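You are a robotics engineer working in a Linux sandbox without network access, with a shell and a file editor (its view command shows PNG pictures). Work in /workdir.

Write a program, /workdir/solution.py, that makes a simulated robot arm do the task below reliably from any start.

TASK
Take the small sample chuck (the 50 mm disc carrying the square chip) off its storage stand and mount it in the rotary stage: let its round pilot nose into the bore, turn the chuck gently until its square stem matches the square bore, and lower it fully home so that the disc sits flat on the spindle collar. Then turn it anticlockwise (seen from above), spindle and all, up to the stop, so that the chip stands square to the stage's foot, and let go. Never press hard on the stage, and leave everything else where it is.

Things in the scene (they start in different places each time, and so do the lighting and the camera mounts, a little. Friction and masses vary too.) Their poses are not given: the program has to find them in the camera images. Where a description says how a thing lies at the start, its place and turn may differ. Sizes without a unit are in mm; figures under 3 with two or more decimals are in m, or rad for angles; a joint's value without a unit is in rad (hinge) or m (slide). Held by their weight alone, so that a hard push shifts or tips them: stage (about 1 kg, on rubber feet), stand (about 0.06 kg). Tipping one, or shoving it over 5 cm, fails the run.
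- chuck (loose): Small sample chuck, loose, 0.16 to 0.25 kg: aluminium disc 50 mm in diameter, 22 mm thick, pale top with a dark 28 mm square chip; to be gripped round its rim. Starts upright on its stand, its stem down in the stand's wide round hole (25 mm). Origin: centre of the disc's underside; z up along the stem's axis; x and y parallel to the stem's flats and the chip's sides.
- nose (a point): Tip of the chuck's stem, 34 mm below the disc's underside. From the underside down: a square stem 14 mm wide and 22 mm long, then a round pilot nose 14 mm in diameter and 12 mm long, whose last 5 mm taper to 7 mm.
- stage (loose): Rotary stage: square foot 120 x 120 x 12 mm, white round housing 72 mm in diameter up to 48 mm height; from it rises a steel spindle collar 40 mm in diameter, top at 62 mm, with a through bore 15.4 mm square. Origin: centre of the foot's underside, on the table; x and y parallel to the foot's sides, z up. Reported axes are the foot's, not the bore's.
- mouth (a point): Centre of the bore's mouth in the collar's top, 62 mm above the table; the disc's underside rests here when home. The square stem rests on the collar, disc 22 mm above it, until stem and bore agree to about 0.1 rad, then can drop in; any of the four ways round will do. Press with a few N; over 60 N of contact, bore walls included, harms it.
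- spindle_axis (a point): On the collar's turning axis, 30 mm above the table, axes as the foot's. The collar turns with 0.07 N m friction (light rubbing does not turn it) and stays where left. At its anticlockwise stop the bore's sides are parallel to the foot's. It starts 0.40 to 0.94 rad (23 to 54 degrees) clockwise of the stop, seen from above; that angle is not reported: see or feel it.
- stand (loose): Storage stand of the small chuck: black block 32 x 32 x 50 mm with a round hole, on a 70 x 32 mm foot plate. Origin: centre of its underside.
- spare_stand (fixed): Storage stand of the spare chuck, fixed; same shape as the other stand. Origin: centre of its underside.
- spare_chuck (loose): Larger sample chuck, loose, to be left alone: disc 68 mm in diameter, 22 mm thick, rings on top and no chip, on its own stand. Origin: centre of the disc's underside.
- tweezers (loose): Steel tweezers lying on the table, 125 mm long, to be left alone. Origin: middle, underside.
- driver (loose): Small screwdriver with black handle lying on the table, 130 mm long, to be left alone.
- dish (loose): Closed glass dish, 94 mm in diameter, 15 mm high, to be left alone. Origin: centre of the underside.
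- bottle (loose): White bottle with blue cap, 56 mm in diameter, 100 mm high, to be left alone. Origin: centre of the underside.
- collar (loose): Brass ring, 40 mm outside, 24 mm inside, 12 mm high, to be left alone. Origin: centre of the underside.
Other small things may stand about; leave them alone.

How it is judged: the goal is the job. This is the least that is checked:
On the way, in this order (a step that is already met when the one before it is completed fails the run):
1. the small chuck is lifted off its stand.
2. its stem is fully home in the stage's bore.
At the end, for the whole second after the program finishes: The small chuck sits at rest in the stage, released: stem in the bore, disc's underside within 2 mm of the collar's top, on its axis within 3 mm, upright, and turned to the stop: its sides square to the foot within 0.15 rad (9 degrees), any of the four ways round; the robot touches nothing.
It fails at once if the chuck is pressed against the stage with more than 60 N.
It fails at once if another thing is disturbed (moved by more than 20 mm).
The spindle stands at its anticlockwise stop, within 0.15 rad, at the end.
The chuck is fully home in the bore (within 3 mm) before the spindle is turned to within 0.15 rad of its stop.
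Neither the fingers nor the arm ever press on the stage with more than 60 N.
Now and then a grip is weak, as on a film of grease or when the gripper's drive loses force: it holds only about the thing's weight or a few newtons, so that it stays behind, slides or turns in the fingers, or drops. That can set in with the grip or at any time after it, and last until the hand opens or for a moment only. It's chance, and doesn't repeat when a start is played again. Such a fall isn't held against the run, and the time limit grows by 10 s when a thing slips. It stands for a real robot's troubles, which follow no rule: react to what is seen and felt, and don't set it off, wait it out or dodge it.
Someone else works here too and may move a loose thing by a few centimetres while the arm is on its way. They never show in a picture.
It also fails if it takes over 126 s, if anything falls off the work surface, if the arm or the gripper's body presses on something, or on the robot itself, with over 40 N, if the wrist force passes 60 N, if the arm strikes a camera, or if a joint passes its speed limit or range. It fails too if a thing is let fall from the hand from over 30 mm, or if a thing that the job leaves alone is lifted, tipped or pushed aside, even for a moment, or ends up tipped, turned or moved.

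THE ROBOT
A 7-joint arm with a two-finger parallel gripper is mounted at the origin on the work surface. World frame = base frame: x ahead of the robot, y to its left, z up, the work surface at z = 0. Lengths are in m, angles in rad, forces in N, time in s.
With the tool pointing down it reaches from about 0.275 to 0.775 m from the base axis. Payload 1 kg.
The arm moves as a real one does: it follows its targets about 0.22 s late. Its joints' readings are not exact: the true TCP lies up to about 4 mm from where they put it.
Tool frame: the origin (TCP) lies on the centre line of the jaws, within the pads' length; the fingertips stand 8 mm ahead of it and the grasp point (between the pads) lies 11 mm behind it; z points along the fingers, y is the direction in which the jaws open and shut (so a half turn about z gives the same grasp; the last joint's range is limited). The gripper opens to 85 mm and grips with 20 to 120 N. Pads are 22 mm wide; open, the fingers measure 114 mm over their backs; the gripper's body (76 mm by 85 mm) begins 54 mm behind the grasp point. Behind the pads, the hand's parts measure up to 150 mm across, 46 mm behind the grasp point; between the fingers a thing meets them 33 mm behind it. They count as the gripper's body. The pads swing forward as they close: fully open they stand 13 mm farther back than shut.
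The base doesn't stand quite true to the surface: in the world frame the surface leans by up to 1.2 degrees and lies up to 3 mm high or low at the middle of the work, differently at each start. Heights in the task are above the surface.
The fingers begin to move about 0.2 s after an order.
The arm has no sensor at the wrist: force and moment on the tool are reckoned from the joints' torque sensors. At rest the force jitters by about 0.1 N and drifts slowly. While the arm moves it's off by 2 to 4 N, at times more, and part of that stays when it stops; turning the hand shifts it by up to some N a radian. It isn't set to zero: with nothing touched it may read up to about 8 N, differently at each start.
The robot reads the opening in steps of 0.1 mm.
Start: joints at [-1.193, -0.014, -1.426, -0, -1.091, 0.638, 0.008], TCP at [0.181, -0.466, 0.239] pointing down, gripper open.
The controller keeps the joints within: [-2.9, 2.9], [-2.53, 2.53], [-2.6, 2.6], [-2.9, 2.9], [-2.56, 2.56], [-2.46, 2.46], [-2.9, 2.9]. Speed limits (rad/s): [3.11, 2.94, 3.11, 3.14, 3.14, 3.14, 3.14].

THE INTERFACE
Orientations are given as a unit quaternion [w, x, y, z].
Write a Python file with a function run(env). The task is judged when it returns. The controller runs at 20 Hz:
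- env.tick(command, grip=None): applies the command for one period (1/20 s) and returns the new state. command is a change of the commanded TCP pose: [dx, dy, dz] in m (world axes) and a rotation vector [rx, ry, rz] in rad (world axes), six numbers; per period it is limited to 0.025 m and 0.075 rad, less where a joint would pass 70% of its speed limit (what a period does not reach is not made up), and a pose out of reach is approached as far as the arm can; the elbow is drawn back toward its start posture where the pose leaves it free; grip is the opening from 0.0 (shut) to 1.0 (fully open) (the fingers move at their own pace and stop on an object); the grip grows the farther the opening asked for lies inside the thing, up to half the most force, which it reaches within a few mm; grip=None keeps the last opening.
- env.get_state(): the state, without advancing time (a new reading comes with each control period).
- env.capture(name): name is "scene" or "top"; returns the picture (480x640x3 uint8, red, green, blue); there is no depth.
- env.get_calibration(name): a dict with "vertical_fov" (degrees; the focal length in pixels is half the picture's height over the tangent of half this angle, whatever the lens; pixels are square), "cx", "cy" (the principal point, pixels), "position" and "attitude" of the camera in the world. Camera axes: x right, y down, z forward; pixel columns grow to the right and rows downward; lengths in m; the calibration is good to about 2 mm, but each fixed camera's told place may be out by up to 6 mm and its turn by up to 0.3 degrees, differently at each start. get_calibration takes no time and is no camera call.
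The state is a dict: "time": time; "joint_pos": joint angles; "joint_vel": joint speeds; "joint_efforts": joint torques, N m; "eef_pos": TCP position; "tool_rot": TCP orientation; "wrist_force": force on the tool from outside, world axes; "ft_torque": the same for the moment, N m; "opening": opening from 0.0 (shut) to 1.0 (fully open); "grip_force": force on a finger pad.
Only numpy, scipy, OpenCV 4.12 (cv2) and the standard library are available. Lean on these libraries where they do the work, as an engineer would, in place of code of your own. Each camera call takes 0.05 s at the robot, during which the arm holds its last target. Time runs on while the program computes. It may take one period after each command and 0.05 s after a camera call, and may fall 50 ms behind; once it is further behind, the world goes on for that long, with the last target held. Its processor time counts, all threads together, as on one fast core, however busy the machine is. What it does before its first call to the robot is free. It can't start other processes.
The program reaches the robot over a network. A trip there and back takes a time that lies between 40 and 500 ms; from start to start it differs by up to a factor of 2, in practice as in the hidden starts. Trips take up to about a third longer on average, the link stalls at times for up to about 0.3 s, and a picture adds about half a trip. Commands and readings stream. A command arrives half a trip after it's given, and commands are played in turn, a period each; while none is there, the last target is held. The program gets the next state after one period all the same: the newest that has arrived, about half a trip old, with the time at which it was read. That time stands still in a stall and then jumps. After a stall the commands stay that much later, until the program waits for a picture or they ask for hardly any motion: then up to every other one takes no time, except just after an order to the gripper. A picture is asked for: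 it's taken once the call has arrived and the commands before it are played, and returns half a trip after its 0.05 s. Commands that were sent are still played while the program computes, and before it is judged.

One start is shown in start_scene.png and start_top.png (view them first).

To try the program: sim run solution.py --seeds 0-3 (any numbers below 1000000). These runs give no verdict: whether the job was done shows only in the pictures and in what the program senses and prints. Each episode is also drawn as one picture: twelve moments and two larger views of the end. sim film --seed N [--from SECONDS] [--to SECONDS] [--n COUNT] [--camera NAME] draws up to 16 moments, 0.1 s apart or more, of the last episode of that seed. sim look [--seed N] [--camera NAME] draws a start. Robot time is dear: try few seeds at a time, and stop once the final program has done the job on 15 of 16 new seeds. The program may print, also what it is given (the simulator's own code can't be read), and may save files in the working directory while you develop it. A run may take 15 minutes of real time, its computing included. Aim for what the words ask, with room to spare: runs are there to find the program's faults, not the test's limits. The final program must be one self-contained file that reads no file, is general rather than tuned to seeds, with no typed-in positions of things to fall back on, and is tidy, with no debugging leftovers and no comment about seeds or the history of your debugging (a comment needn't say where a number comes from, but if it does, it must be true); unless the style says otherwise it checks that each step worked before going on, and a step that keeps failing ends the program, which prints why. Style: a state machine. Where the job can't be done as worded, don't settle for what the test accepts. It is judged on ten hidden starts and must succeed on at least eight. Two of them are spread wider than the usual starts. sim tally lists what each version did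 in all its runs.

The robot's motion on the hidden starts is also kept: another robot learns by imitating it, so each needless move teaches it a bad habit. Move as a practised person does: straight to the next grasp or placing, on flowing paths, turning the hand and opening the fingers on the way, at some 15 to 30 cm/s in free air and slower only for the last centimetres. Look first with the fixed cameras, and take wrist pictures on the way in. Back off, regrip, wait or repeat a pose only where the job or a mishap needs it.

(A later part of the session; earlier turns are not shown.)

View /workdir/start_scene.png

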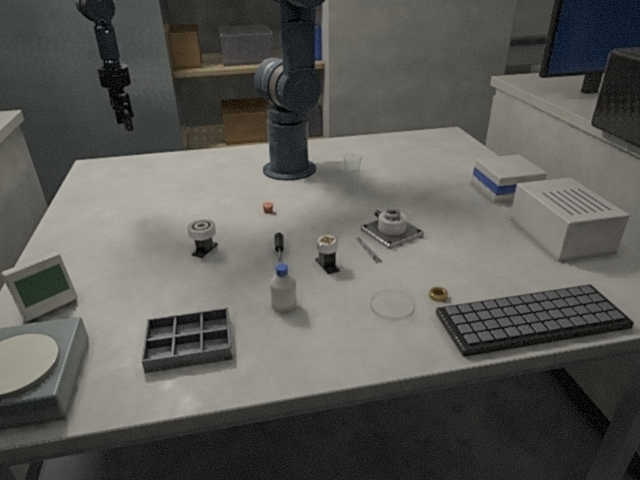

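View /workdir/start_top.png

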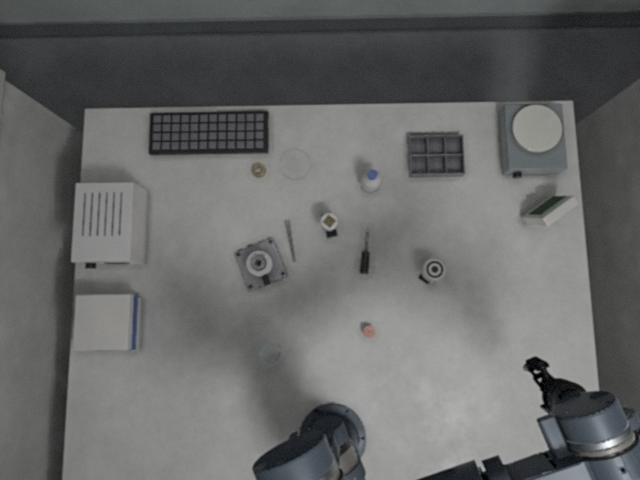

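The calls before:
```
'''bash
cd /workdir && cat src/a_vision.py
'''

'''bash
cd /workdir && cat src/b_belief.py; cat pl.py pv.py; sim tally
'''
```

```text
"""Mount the small sample chuck in the rotary stage and turn it to the stop.

The parts and the hand are found by fitting drawn models to the two cameras' pictures. A Kalman
filter joins these sightings with the errors of the cameras, the arm and the table. A state machine
(class Job) does the work, and feels its way through the last millimetres and the last degrees.
"""
from collections import Counter, deque
from dataclasses import dataclass

import cv2
import numpy as np
from scipy.optimize import minimize
from scipy.spatial.transform import Rotation

cv2.setNumThreads(1)

MM = 1e-3
DT = 0.05
QUARTER = np.pi / 2
UP = np.array([0.0, 0.0, 1.0])
DOWNWARD = np.diag([1.0, -1.0, -1.0])

STAND_TOP = 50 * MM
MOUTH = 62 * MM
DISC = 22 * MM
SHOULDER = 22 * MM      # height of the disc over the collar while the square stem rests on it
NOSE = 34 * MM          # the same while the nose's tip rests on it
PLAY = 0.10             # the stem turns this far in the bore, either way


# ---------------------------------------------------------------- geometry

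def from_quat(q):
    return Rotation.from_quat([q[1], q[2], q[3], q[0]]).as_matrix()


def turn(rotvec):
    return cv2.Rodrigues(np.asarray(rotvec, float))[0]


def rotvec_of(rot):
    return Rotation.from_matrix(rot).as_rotvec()


def rot_z(angle):
    return turn(angle * UP)


def heading(vector):
    return np.arctan2(vector[1], vector[0])


def wrap(angle, period=QUARTER):
    return (angle + period / 2) % period - period / 2


def cap(vector, limit):
    return vector * min(1.0, limit / (np.linalg.norm(vector) + 1e-12))


class Camera:
    def __init__(self, focal, centre, pos, rot):
        self.focal, self.centre, self.pos, self.rot = focal, centre, pos, rot

    @classmethod
    def from_calibration(cls, cal):
        return cls(240 / np.tan(np.radians(cal["vertical_fov"]) / 2), np.array([cal["cx"], cal["cy"]]),
                   np.array(cal["position"], float), from_quat(cal["attitude"]))

    def project(self, points):
        q = (points - self.pos) @ self.rot
        return self.centre + self.focal * q[..., :2] / q[..., 2:]

    def at_height(self, pixels, z):
        xy = (pixels - self.centre) / self.focal
        ray = np.concatenate([xy, np.ones_like(xy[..., :1])], -1) @ self.rot.T
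        return self.pos + ray * (z - self.pos[2]) / ray[..., 2:]


# ---------------------------------------------------------------- models
# A shape is the convex hull of its points (sizes in mm); a layer is a list of shapes of one colour.

def disc(radius, *heights, n=16):
    angles = np.arange(n) * 2 * np.pi / n
    r = radius * 2 / (1 + np.cos(np.pi / n))
    return MM * np.array([[r * np.cos(a), r * np.sin(a), z] for z in heights for a in angles])


def box(x, y, *heights):
    return MM * np.array([[i * x / 2, j * y / 2, z] for z in heights for i in (-1, 1) for j in (-1, 1)])


def link(a, b, thickness, width):
    along = (b - a) / np.linalg.norm(b - a) * thickness / 2
    across = np.array([along[1], -along[0]])
    outline = [a + across, a - across, b + across, b - across, a - along, b + along]
    return MM * np.array([[x, y, z] for x in (-width / 2, width / 2) for y, z in outline])


SCREWS = box(100, 100, 15)
KNOB = disc(9.5, -64, -34, n=8)[:, ::-1] + 31 * MM * UP
STAGE = [[box(120, 120, 0, 11)], [box(118, 118, 12)], [s + disc(4.4, 0, n=8) for s in SCREWS], [KNOB],
         [disc(35, 12, 47)], [disc(36, 48)], [disc(21, 48, 61)], [disc(19, 62)]]
BORE = box(15.4, 15.4, 62.5)
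STAND = [[box(70, 32, -50, -46), box(31, 31, -50, 0)]]
COLLAR = [[disc(21, -14, 0)]]
STEM = [[box(14, 14, 0, -22), np.vstack([disc(7, -22, -29, n=8), disc(3.5, -34, n=8)])]]
HEAD = [[disc(25, 0, 21)], [disc(25, 22)], [box(29, 29, 23)], [box(25, 25, 23)]]
LINKAGE = box(20, 140, -105, -48)


def hand_shapes(opening):
    """The gripper in the tool frame: its body, and one finger's linkage, tip and pad."""
    half = 42.5 * opening + 1
    swing = np.arcsin((half - 6) / 57)
    root = np.array([13.2, -93.4])
    knuckle = root + 57 * np.array([np.sin(swing), np.cos(swing)])
    heel = knuckle + [17.6, -5.7]
    drive = root + [17.4, -6]
    elbow = drive + rot_z(0.695 - swing)[:2, :2] @ [31.6, -1.8]
    body = [disc(37.5, -170, -137, n=12), box(20, 72, -140, -86), box(44, 39, -100, -73)]
    linkage = [link(root, knuckle, 8.8, 28.5), link(drive, elbow, 11.4, 4), link(elbow, heel, 10, 23)]
    tip = [link(knuckle, heel, 5.7, 18), box(14, 6.3, 0, 36) + MM * np.array([0, half + 8.2, knuckle[1]])]
    pad = [box(22, 4.4, 6.7, 42) + MM * np.array([0, half + 2.2, knuckle[1]])]
    return body, linkage, tip, pad


def draw(cam, layers, pos, rot, shift=0.0):
    return [[cam.project(pos + shape @ rot.T) + shift for shape in layer] for layer in layers]


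def draw_hand(cam, pos, rot, opening, shift=0.0):
    """The hand's layers behind a held thing, and those in front of it."""
    body, linkage, tip, pad = hand_shapes(opening)
    side = np.array([1, np.copysign(1, (cam.pos - pos) @ rot[:, 1]), 1])
    near = lambda shapes: [s * side for s in shapes]
    far = lambda shapes: [s * side * [1, -1, 1] for s in shapes]
    layers = draw(cam, [far(linkage + tip) + near(linkage) + body, far(pad), near(pad), near(tip)], pos, rot, shift)
    return layers[:2], layers[2:]


def shifted(layers, shift):
    return [[shape + shift for shape in layer] for layer in layers]


# ---------------------------------------------------------------- fitting models to pictures

BRIGHTNESS_AND_HUE = np.array([[1 / 3, 1 / 3, 1 / 3], [1.0, 0.0, -1.0], [-0.5, 1.0, -0.5]]).T


class Patch:
    """The part of a picture round some shapes, to be explained as layers of unknown flat colours."""

    def __init__(self, image, shapes, margin, blur, backdrop=None):
        outline = np.vstack(shapes)
        self.corner = np.clip(np.floor(outline.min(0) - margin - 3), 0, [630, 470]).astype(int)
        end = np.clip(np.ceil(outline.max(0) + margin + 4), self.corner + 8, [640, 480]).astype(int)
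        window = np.s_[self.corner[1]:end[1], self.corner[0]:end[0]]
        self.size, self.blur, self.covers = end - self.corner, blur, {}
        self.used = self.cover(shapes, margin).ravel() > 0.5
        self.colours = image[window].reshape(-1, 3)[self.used] @ BRIGHTNESS_AND_HUE
        ground = np.indices(self.size[::-1]).reshape(2, -1).T[self.used] / 20
        if backdrop is not None:
            behind = cv2.GaussianBlur(backdrop[window].astype(np.float32), (0, 0), 0.5)
            ground = np.hstack([ground, behind.reshape(-1, 3)[self.used] @ BRIGHTNESS_AND_HUE / 50])
        self.ground = ground - ground.mean(0)
        self.weight = np.ones((len(ground), 1))

    def cover(self, shapes, margin=0.0):
        """The share of each pixel that the shapes cover."""
        key = (margin, b"".join(s.tobytes() for s in shapes))
        if key not in self.covers:
            cover = np.zeros(self.size[::-1], np.float32)
            for shape in shapes:
                hull = cv2.convexHull((shape - self.corner).astype(np.float32))[:, 0]
                u0, v0 = np.clip(hull.min(0) - margin - 1, 0, self.size).astype(int)
                u1, v1 = np.clip(hull.max(0) + margin + 2, 0, self.size).astype(int)
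                edge = np.concatenate([hull[1:], hull[:1]]) - hull
                edge /= np.hypot(*edge.T)[:, None] + 1e-9
                across = edge[:, 1:] * (np.arange(u0, u1, dtype=np.float32) - hull[:, :1])
                down = edge[:, :1] * (np.arange(v0, v1, dtype=np.float32) - hull[:, 1:])
                outside = (across[:, None] - down[:, :, None]).max(0) - margin
                cover[v0:v1, u0:u1] += np.clip(0.5 - outside, 0, 1)
            self.covers[key] = np.minimum(cover, 1)
        return self.covers[key]

    def misfit(self, layers):
        """What is left of the picture after painting the layers in their best colours (self.paint)."""
        free, planes = np.ones(self.size[::-1], np.float32), []
        for layer in reversed(layers):
            planes.append(self.cover(layer) * free)
            free = free - planes[-1]
        basis = cv2.GaussianBlur(cv2.merge([free] + planes[::-1]), (5, 5), self.blur)
        basis = basis.reshape(len(self.used), -1)[self.used]
        basis = np.hstack([basis, basis[:, :1] * self.ground])
        weighted = (basis * self.weight).T
        self.paint = np.linalg.solve(weighted @ basis + 1e-3 * np.eye(len(weighted)), weighted @ self.colours)
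        return self.colours - basis @ self.paint

    def best(self, model, guesses):
        return min(guesses, key=lambda p: np.abs(self.misfit(model(np.array(p)))).sum())

    def fit(self, model, start, steps, rounds=8):
        """Robust Gauss-Newton: the model's parameters, and the share of the variance they explain."""
        p, steps = np.array(start, float), np.array(steps)
        for _ in range(rounds):
            rest, root = self.misfit(model(p)), np.sqrt(self.weight)
            slope = np.stack([((self.misfit(model(p + d)) - rest) * root).ravel() for d in np.diag(steps)], 1)
            move = np.linalg.solve(slope.T @ slope + np.eye(len(p)), -slope.T @ (rest * root).ravel())
            p += steps * np.clip(move, -8, 8)
            size = (rest ** 2).sum(1, keepdims=True)
            self.weight = 1 / (1 + size / (4 * np.median(size) + 30))
            if np.abs(move).max() < 0.2:
                break
        return p, 1 - (self.misfit(model(p)) ** 2).mean() / self.colours.var(0).mean()


@dataclass
class Sighting:
    pixel: np.ndarray       # where the thing's reference point lies in the picture
    quality: float
    angle: float = 0.0


def sample(image, pixels):
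    points = pixels.reshape(-1, 1, 2).astype(np.float32)
    parts = [cv2.remap(image, part, None, cv2.INTER_LINEAR, borderMode=cv2.BORDER_REPLICATE)
             for part in np.array_split(points, len(points) // 30000 + 1)]
    return np.concatenate(parts).reshape(pixels.shape[:-1] + image.shape[2:])


class View:
    """One picture, with the best known pose of its camera."""

    def __init__(self, image, cam, blur, backdrop=None):
        self.image, self.cam, self.blur, self.backdrop = image, cam, blur, backdrop
        self.grey = image.astype(np.float32) @ np.full(3, 1 / 3, np.float32)

    def patch(self, shapes, margin, backdrop=False):
        return Patch(self.image, shapes, margin, self.blur, self.backdrop if backdrop else None)

    def dark_spots(self, size):
        log = np.log(self.grey + 20)
        return cv2.GaussianBlur(log, (0, 0), 2 * size) - cv2.GaussianBlur(log, (0, 0), size)

    def yellow_spots(self):
        yellow = self.image.astype(np.float32) @ np.float32([-0.25, 1.25, -1]) / (self.grey + 30)
        yellow = np.maximum(yellow - cv2.blur(np.maximum(yellow, -0.03), (41, 41)), -0.02)
        return cv2.GaussianBlur(yellow, (0, 0), 1.8)

    def peaks(self, score, z, count, least=0.0, near=None):
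        """The score's highest peaks as points at height z: within the arm's reach, or near a point."""
        v, u = np.nonzero((score == cv2.dilate(score, np.ones((5, 5)))) & (score > least))
        order = np.argsort(-score[v, u])
        points = self.cam.at_height(np.stack([u, v], 1)[order], z)
        if near is not None:
            return points[np.hypot(*(points - near).T[:2]) < 0.09][:count]
        reach = np.hypot(*points.T[:2])
        return points[(reach > 0.24) & (reach < 0.8) & (points[:, 0] > 0)][:count]

    def square(self, centre, side, radius):
        """Fit a level square on a plain disc."""
        at = lambda p: [[self.cam.project(centre + box(side, side, 0) @ rot_z(p[2]).T) + p[:2]]]
        p = np.zeros(3)
        for _ in range(2):
            patch = self.patch([self.cam.project(centre + disc(radius, 0)) + p[:2]], 0)
            p = patch.best(at, [[p[0], p[1], a] for a in np.arange(4) * QUARTER / 4])
            p, quality = patch.fit(at, p, [0.1, 0.1, 0.02], 5)
        return Sighting(self.cam.project(centre) + p[:2], quality, p[2]), patch.paint

    def chip_spots(self, z, count, near=None):
        return self.peaks(self.yellow_spots(), z, count, least=0.022, near=near)

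    def chip_from_above(self, z):
        """The chip: a dark, yellowish square on a pale disc."""
        found = []
        for point in self.chip_spots(z, 5):
            seen, (pale, dark, *_) = self.square(point, 28, 22)
            if dark[0] < 0.9 * pale[0] and dark[1] > pale[1] + 3 and seen.quality > 0.7:
                found.append(seen)
        return max(found, key=lambda s: s.quality, default=None)

    def stage_from_above(self, z):
        """The stage's place and turn, roughly: a dark bore in a pale housing, four screws and a knob."""
        mouths = self.peaks(self.dark_spots(1.8), z, 150)
        around = lambda shape: sample(self.grey, self.cam.project(mouths[:, None] + shape))
        core = sample(self.grey, self.cam.project(mouths))
        mouths = mouths[(np.percentile(around(disc(31, -14)), 25, axis=1) > 1.1 * core)
                        & (np.percentile(around(disc(15, 0)), 10, axis=1) > 1.05 * core)]
        if not len(mouths):
            return None
        mouth, yaw, score = self.match_screws(mouths, np.arange(0, QUARTER, 0.04), [1, 1, 0, 0])
        inside = KNOB.mean(0) + 0.5 * (KNOB - KNOB.mean(0)) - MOUTH * UP
        knob = lambda a: np.percentile(sample(self.grey, self.cam.project(mouth + inside @ rot_z(a).T)), 25)
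        return (mouth, min(yaw + np.arange(4) * QUARTER, key=knob)) if score > 0.08 else None

    def match_screws(self, mouths, yaws, weights):
        """The place and turn that put the screws on dark spots, weighted from faintest to darkest."""
        spots = self.dark_spots(1.0)
        spots = (spots + cv2.dilate(spots, np.ones((3, 3)))) / 2
        screws = np.array([(SCREWS - MOUTH * UP) @ rot_z(a).T for a in yaws])
        dark = np.minimum(sample(spots, self.cam.project(mouths[:, None, None] + screws)), 0.2)
        score = np.sort(dark, -1) @ weights
        i, j = np.unravel_index(score.argmax(), score.shape)
        return mouths[i], yaws[j], score[i, j]

    def stage(self, mouth, lean, yaw, spindle, front=()):
        """Fit the stage; the sighting is of its mouth and its foot's turn."""
        foot = mouth - (MOUTH + 0.8 * MM) * lean[:, 2]
        layers = STAGE + [[BORE @ rot_z(spindle).T]]
        at = lambda p: draw(self.cam, layers, foot, lean @ rot_z(p[2]), p[:2]) + list(front)
        p = np.array([0, 0, yaw])
        patch = self.patch(sum(at(p)[:len(layers)], []), 2.5)
        p, quality = patch.fit(at, p, [0.1, 0.1, 0.005])
        return Sighting(self.cam.project(mouth) + p[:2], quality, p[2])

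    def hand(self, pos, rot, opening, part, search):
        """Fit the hand's silhouette round `part` of it; the sighting is of the TCP."""
        layers = sum(draw_hand(self.cam, pos, rot, opening), [])
        at = lambda p: shifted(layers, p)
        outline = [self.cam.project(pos + part @ rot.T)]
        steps = np.arange(-search, search + 1, 2.0)
        p = np.zeros(2)
        if search:
            p = np.array(self.patch(outline, 2 + search, True).best(at, [[u, v] for u in steps for v in steps]))
        p, quality = self.patch([s + p for s in outline], 3, True).fit(at, p, [0.1, 0.1])
        return Sighting(self.cam.project(pos) + p, quality)

    def standing_chuck(self, pos, rot, support):
        """Fit the chuck on its stand; the sighting is of its origin and its turn from `rot`."""
        def at(p):
            return (draw(self.cam, support, pos, rot_z(p[3]), p[:2] + [p[4], 0])
                    + draw(self.cam, HEAD, pos, rot @ rot_z(p[2]), p[:2]))
        patch = self.patch([self.cam.project(pos + disc(26, 0, 22)), self.cam.project(pos + disc(22, -22, 0))], 2.5)
        p = patch.best(at, [[u, v, 0, 0, 0] for u in (-1, 0, 1) for v in (-1, 0, 1)])
        p = patch.best(at, [[p[0], p[1], 0, a, 0] for a in np.arange(-0.8, 0.9, 0.4)])
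        p = patch.best(at, [[p[0], p[1], a, p[3], 0] for a in np.arange(-2, 2) * QUARTER / 4])
        p, quality = patch.fit(at, p, [0.1, 0.1, 0.03, 0.04, 0.1])
        return Sighting(self.cam.project(pos) + p[:2], quality, wrap(p[2])), patch.paint

    def held_chuck(self, pos, rot, hand, search, hinge=None):
        """Fit the chuck between the hand's layers: its origin and, if asked, its tilt about `hinge`."""
        def at(p):
            tilt = np.eye(3) if hinge is None else turn(hinge * p[2])
            return hand[0] + draw(self.cam, STEM + HEAD, pos, tilt @ rot, p[:2]) + hand[1]
        shapes = sum(draw(self.cam, STEM + HEAD[:1], pos, rot), [])
        patch = self.patch([s + [0, v] for s in shapes for v in (-search, 0, search)], 3, backdrop=True)
        p = patch.best(at, [[u, v, 0] for u in (-1.5, 0, 1.5) for v in np.arange(-search, search + 1, 1.5)])
        patch = self.patch([s + p[:2] for s in shapes], 2.5 if hinge is None else 4, backdrop=True)
        p, quality = patch.fit(at, p, [0.1, 0.1, 0.01])
        return Sighting(self.cam.project(pos) + p[:2], quality, p[2])

    def new_edges(self):
        """Edges that the backdrop lacks, as vectors of twice their angle and of length up to 1."""
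        def gradient(image):
            smooth = cv2.GaussianBlur(image, (0, 0), 0.7)
            return cv2.Sobel(smooth, -1, 1, 0, scale=1 / 8) + 1j * cv2.Sobel(smooth, -1, 0, 1, scale=1 / 8)
        now, change = gradient(self.grey), gradient(self.grey - self.backdrop.mean(2, dtype=np.float32))
        strength = np.minimum(np.abs(now), np.abs(change)) ** 2
        edges = now ** 2 / (np.abs(now) ** 2 + 1e-6) * strength / (strength + 6)
        return cv2.merge([edges.real.astype(np.float32), edges.imag.astype(np.float32)])

    def clutter(self):
        """1 where the picture shows something other than bare table."""
        plain = cv2.medianBlur(self.image, 61)
        odd = cv2.absdiff(cv2.GaussianBlur(self.image, (0, 0), 0.8), plain).max(2) > 12
        return cv2.morphologyEx(odd.astype(np.float32), cv2.MORPH_CLOSE, np.ones((7, 7)))


# ---------------------------------------------------------------- a chuck that has fallen
# It shows glints and shadows rather than flat colours, so it is found by its edges. Its pose is the
# middle of its disc, and the azimuth and the tilt from upright of its axis.

ON_NOSE, ON_RIM, ON_FACE = (1.016, 27 * MM), (QUARTER, 25 * MM), (np.pi, 12 * MM)  # tilt, height of the middle
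ROUND_STEM = [np.vstack([disc(8, 0, -22, n=8), STEM[0][1]])]


def tumbled(azimuth, tilt):
    return rot_z(azimuth) @ turn([0, tilt, 0])


def fallen_outline(cam, middle, azimuth, tilt):
    """Points on the visible edges, and there the edges' normals as vectors of twice their angle."""
    rot = tumbled(azimuth, tilt)
    chip_side = (cam.pos - middle) @ rot[:, 2] > 0
    layers = [ROUND_STEM] + HEAD[:2] if chip_side else [HEAD[0], [disc(25, 0)], ROUND_STEM]
    points, normals = np.zeros((0, 2)), np.zeros(0, complex)
    for shape, in draw(cam, layers, middle - rot[:, 2] * DISC / 2, rot):
        hull = cv2.convexHull(shape.astype(np.float32))[:, 0].astype(float)
        edge = np.roll(hull, -1, 0) - hull
        ends = np.cumsum(np.hypot(*edge.T))
        along = np.arange(0.5, ends[-1], 1.0)
        i = np.searchsorted(ends, along)
        normal = (edge[:, 1] - 1j * edge[:, 0]) / (np.hypot(*edge.T) + 1e-9)
        shown = (((points[:, None] - hull) @ [1, 1j]) * normal.conj()).real.max(1, initial=-1) > 0.3
        points = np.vstack([points[shown], hull[i] + edge[i] * (1 - (ends[i] - along) / np.hypot(*edge[i].T))[:, None]])
        normals = np.concatenate([normals[shown], normal[i] ** 2])
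    return points, np.stack([normals.real, normals.imag], 1)


def find_fallen(views, table, taken):
    """The best match with what is new in the top and scene views, away from the `taken` (place, radius)."""
    edges = [view.new_edges() for view in views]
    yellows = [np.clip(view.yellow_spots() / 0.06, 0, 1) for view in views]
    busy = [cv2.GaussianBlur(np.linalg.norm(e, axis=2), (0, 0), 6) for e in edges]
    is_free = lambda p: np.all([np.hypot(*(p - place).T[:2]) > radius for place, radius in taken], 0)
    spots = views[0].peaks(busy[0], 25 * MM, 30)
    spots = spots[is_free(spots)]
    rank = np.prod([sample(b, view.cam.project(spots)) for b, view in zip(busy, views)], 0)
    grid = np.mgrid[-36:37:2, -36:37:2, 0:11:5].reshape(3, -1).T * MM

    def plausible(middles, azimuth, tilt):
        """Reward a yellow chip where one should show, and rule out taken places and dark things."""
        axis, score = tumbled(azimuth, tilt)[:, 2], 0
        for view, yellow in zip(views, yellows):
            shown = np.clip(3 * cap(view.cam.pos - middles[0], 0.1) @ axis / 0.1 - 0.5, 0, 1)
            score = score + 0.12 * shown * (sample(yellow, view.cam.project(middles + 12 * MM * axis)) - 0.7)
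        return score - 1.0 * ~is_free(middles)

    def match(p, tilt):
        outlines = [fallen_outline(view.cam, p[:3], p[3], tilt) for view in views]
        raised = abs(p[2] - table(p, dict((ON_NOSE, ON_RIM, ON_FACE))[tilt])[2])
        return plausible(p[None, :3], p[3], tilt)[0] - 5 * raised + sum(
            (sample(e, points) * normals).sum() / (len(points) + 30) for e, (points, normals) in zip(edges, outlines))

    def sweep(middle, azimuth, tilt):
        """The best place on the grid round `middle` for one attitude."""
        score = plausible(middle + grid, azimuth, tilt) - 5 * grid[:, 2]
        for view, e in zip(views, edges):
            points, normals = fallen_outline(view.cam, middle, azimuth, tilt)
            centre = view.cam.project(middle)
            template = np.zeros((49, 49, 2), np.float32)
            u, v = np.clip(np.round(points - centre).astype(int) + 24, 0, 48).T
            np.add.at(template, (v, u), normals / (len(points) + 30))
            window = sample(e, centre + np.mgrid[-46:47, -46:47].T)
            score += sample(cv2.matchTemplate(window, template, cv2.TM_CCORR), view.cam.project(middle + grid) - centre + 22)
        return score.max(), np.append(middle + grid[score.argmax()], azimuth), tilt

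    def pale(p):
        inner, outer = (np.median(sample(views[0].grey, views[0].cam.project(p[:3] + disc(r, 0)))) for r in (8, 90))
        return inner > 0.65 * outer

    guesses, tried = [], []
    for spot in spots[np.argsort(-rank)]:
        if len(tried) == 5 or any(np.linalg.norm(spot - other) < 25 * MM for other in tried):
            continue
        tried.append(spot)
        for (tilt, height), count in ((ON_NOSE, 24), (ON_RIM, 24), (ON_FACE, 1)):
            tries = [sweep(table(spot, height), a, tilt) for a in np.arange(count) * 2 * np.pi / count]
            guesses += sorted((t for t in tries if pale(t[1])), key=lambda t: -t[0])[:3]
    found = []
    for _, p, tilt in sorted(guesses, key=lambda g: -g[0])[:6]:
        options = {"initial_simplex": p + np.vstack([np.zeros(4), np.diag([2 * MM] * 3 + [0.12])]), "maxfev": 60}
        best = minimize(lambda q: -match(q, tilt), p, method="Nelder-Mead", options=options)
        found.append((-best.fun, best.x[:3], best.x[3], tilt))
    return max(found, key=lambda f: f[0], default=(0.0, None, None, None))
```

```text


# ---------------------------------------------------------------- what is believed about the scene

class Belief:
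    """A Kalman filter over the places of the parts and the errors of cameras, arm and table.

    Its frame is the world frame; the arm's readings differ from it by `arm_error`.
    """

    SPREAD = {
        "top": [3 * MM] * 3 + [0.0026] * 3,             # shift and turn of a camera
        "scene": [3 * MM] * 3 + [0.0026] * 3,
        "arm": [1.5 * MM] * 3 + [0.003] * 3,            # radial, sideways, up; and their growth with reach
        "table": [2.5 * MM, 0.009, 0.009],              # height and slopes
        "stage": [0.1] * 2,
        "chuck": [0.1] * 3,                             # while not held: its origin, height from the table
        "held": [0.1] * 3,                              # the chuck's origin in the tool frame
    }

    def __init__(self, cameras):
        self.told = cameras
        ends = np.cumsum([len(v) for v in self.SPREAD.values()])
        self.part = {k: slice(e - len(v), e) for (k, v), e in zip(self.SPREAD.items(), ends)}
        self.x = np.zeros(ends[-1])
        self.cov = np.diag(np.concatenate(list(self.SPREAD.values())) ** 2)

    def __getitem__(self, name):
        return self.x[self.part[name]]

    def reset(self, name, value, spread=0.05):
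        part = self.part[name]
        self.x[part] = value
        self.cov[part, :] = self.cov[:, part] = 0
        self.loosen(name, spread)

    def loosen(self, name, spread):
        part = self.part[name]
        self.cov[part, part] += np.eye(part.stop - part.start) * np.square(spread)

    def observe(self, predict, value, noise):
        """Take in that `predict()`, a function of this belief, was measured as `value`."""
        before, expected = self.x.copy(), np.atleast_1d(predict())
        slope = np.empty((len(expected), len(before)))
        for i, step in enumerate(np.eye(len(before)) * 1e-5):
            self.x = before + step
            slope[:, i] = (predict() - expected) / 1e-5
        total = slope @ self.cov @ slope.T + np.eye(len(expected)) * np.square(noise)
        gain = self.cov @ slope.T @ np.linalg.inv(total)
        self.x = before + gain @ (value - expected)
        self.cov = self.cov - gain @ total @ gain.T

    def see(self, camera, point, pixel, noise):
        self.observe(lambda: self.camera(camera).project(point()), pixel, noise)

    def camera(self, name):
        told, error = self.told[name], self[name]
        return Camera(told.focal, told.centre, told.pos + error[:3], turn(error[3:]) @ told.rot)

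    def arm_error(self, pos):
        return rot_z(heading(pos)) @ (self["arm"][:3] + self["arm"][3:] * (np.hypot(*pos[:2]) - 0.5))

    def tcp(self, reading):
        return reading + self.arm_error(reading)

    def reading(self, point):
        return point - self.arm_error(point)

    def lean(self):
        """The rotation from level to the table's plane."""
        return turn([self["table"][2], -self["table"][1], 0])

    def over_table(self, xy, height):
        z = self["table"] @ [1, xy[0] - 0.5, xy[1]]
        return np.array([xy[0], xy[1], z + height])

    def mouth(self):
        return self.over_table(self["stage"], MOUTH)

    def chuck(self, above=0.0):
        return self.over_table(self["chuck"], self["chuck"][2] + above)

    def held(self, pos, rot):
        return self.tcp(pos) + rot @ self["held"]
import pickle,sys,glob
exec(open('src/a_vision.py').read())
from plot import plot
out=[]
first=sys.argv[1]
for nm in sys.argv[2:]:
  for f in sorted(glob.glob('data/%s*.pkl'%nm)):
    d=pickle.load(open(f,'rb'));L=d['log'];i=[k for k,l in enumerate(L) if l['tag'].startswith(first)]
    if not i:continue
    L=L[i[0]:];g=lambda n:np.array([l[n] for l in L]);t=np.arange(len(L))*.05
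    yaw=np.unwrap([heading(from_quat(q)[:,0]) for q in g('tool_rot')]);cy=np.unwrap([heading(R[:,0]) for R in g('cR')])
    P=g('eef_pos');C=g('cp');k=len(L)//2
    plot(t,[(f+' F',g('wrist_force')-g('wrist_force')[0]),('Tz',g('ft_torque')[:,2]),('z mm',np.c_[P[:,2],C[:,2]]*1e3),('xy mm (meas r,g; cmd b,k)',np.clip(np.c_[P[:,:2]-C[k,:2],C[:,:2]-C[k,:2]]*1e3,-5,5)),('yaw',np.c_[yaw,cy]),('grip',np.c_[g('grip_force'),g('opening')*85])],'p.png',list(g('tag')),H=150,W=950 if len(sys.argv)>3 or '_' not in nm else 1900)
    out.append(cv2.imread('p.png'))
if len(out)>1:
    if len(out)%2:out.append(out[0]*0)
    out=[cv2.hconcat(out[i:i+2]) for i in range(0,len(out),2)]
cv2.imwrite('z.png',cv2.vconcat(out))
import pickle,sys,glob
exec(open('src/a_vision.py').read())
rows=[]
for nm in sys.argv[1:]:
  for f in sorted(glob.glob('data/%s*.pkl'%nm)):
    d=pickle.load(open(f,'rb'));T=[]
    for tag,n,im,s,x in d['pics'][2:]:
        cam=Camera.from_calibration(d['cal'][n]);p=s['eef_pos']*[1,1,0]+[0,0,.085];u,v=cam.project(p).astype(int);r=40
        z=cv2.resize((255*(cv2.copyMakeBorder(im,r,r,r,r,0)[v:v+2*r,u:u+2*r,::-1]/210.)**.75).clip(0,255).astype(np.uint8),(480,480),interpolation=cv2.INTER_CUBIC)
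        cv2.putText(z,f[5:-4]+' '+tag,(0,15),0,.6,(0,0,255));T.append(z)
    while len(T)%4:T.append(np.zeros((480,480,3),np.uint8))
    rows+=[cv2.hconcat(T[i:i+4]) for i in range(0,len(T),4)]
cv2.imwrite('z2.png',cv2.vconcat(rows))
version 1, grab.py: 12 runs, on seeds 0-11; peak wrist force 0 N, highest fall 0 mm, largest shift of a thing to be left alone 0 mm
version 2, exp1.py: 3 runs, on seeds 0-1,4; peak wrist force 26 N, highest fall 0 mm, largest shift of a thing to be left alone 4 mm
version 3, dev.py: 2 runs, on seeds 0-1; peak wrist force 55 N, highest fall 0 mm, largest shift of a thing to be left alone 4 mm
version 4, dev.py: 1 runs, on seeds 0; peak wrist force 33 N, highest fall 0 mm, largest shift of a thing to be left alone 2 mm
version 5, dev.py: 1 runs, on seeds 4; peak wrist force 60 N, highest fall 0 mm, largest shift of a thing to be left alone 78 mm
version 6, dev.py: 4 runs, on seeds 2-5; peak wrist force 30 N, highest fall 0 mm, largest shift of a thing to be left alone 3 mm
version 7, dev.py: 4 runs, on seeds 5-8; peak wrist force 25 N, highest fall 0 mm, largest shift of a thing to be left alone 3 mm
version 8, dev.py: 6 runs, on seeds 20-25; peak wrist force 27 N, highest fall 99 mm, largest shift of a thing to be left alone 49 mm
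version 9, dev.py: 3 runs, on seeds 20-22; peak wrist force 28 N, highest fall 77 mm, largest shift of a thing to be left alone 2 mm
The program as it stands hasn't run.
```

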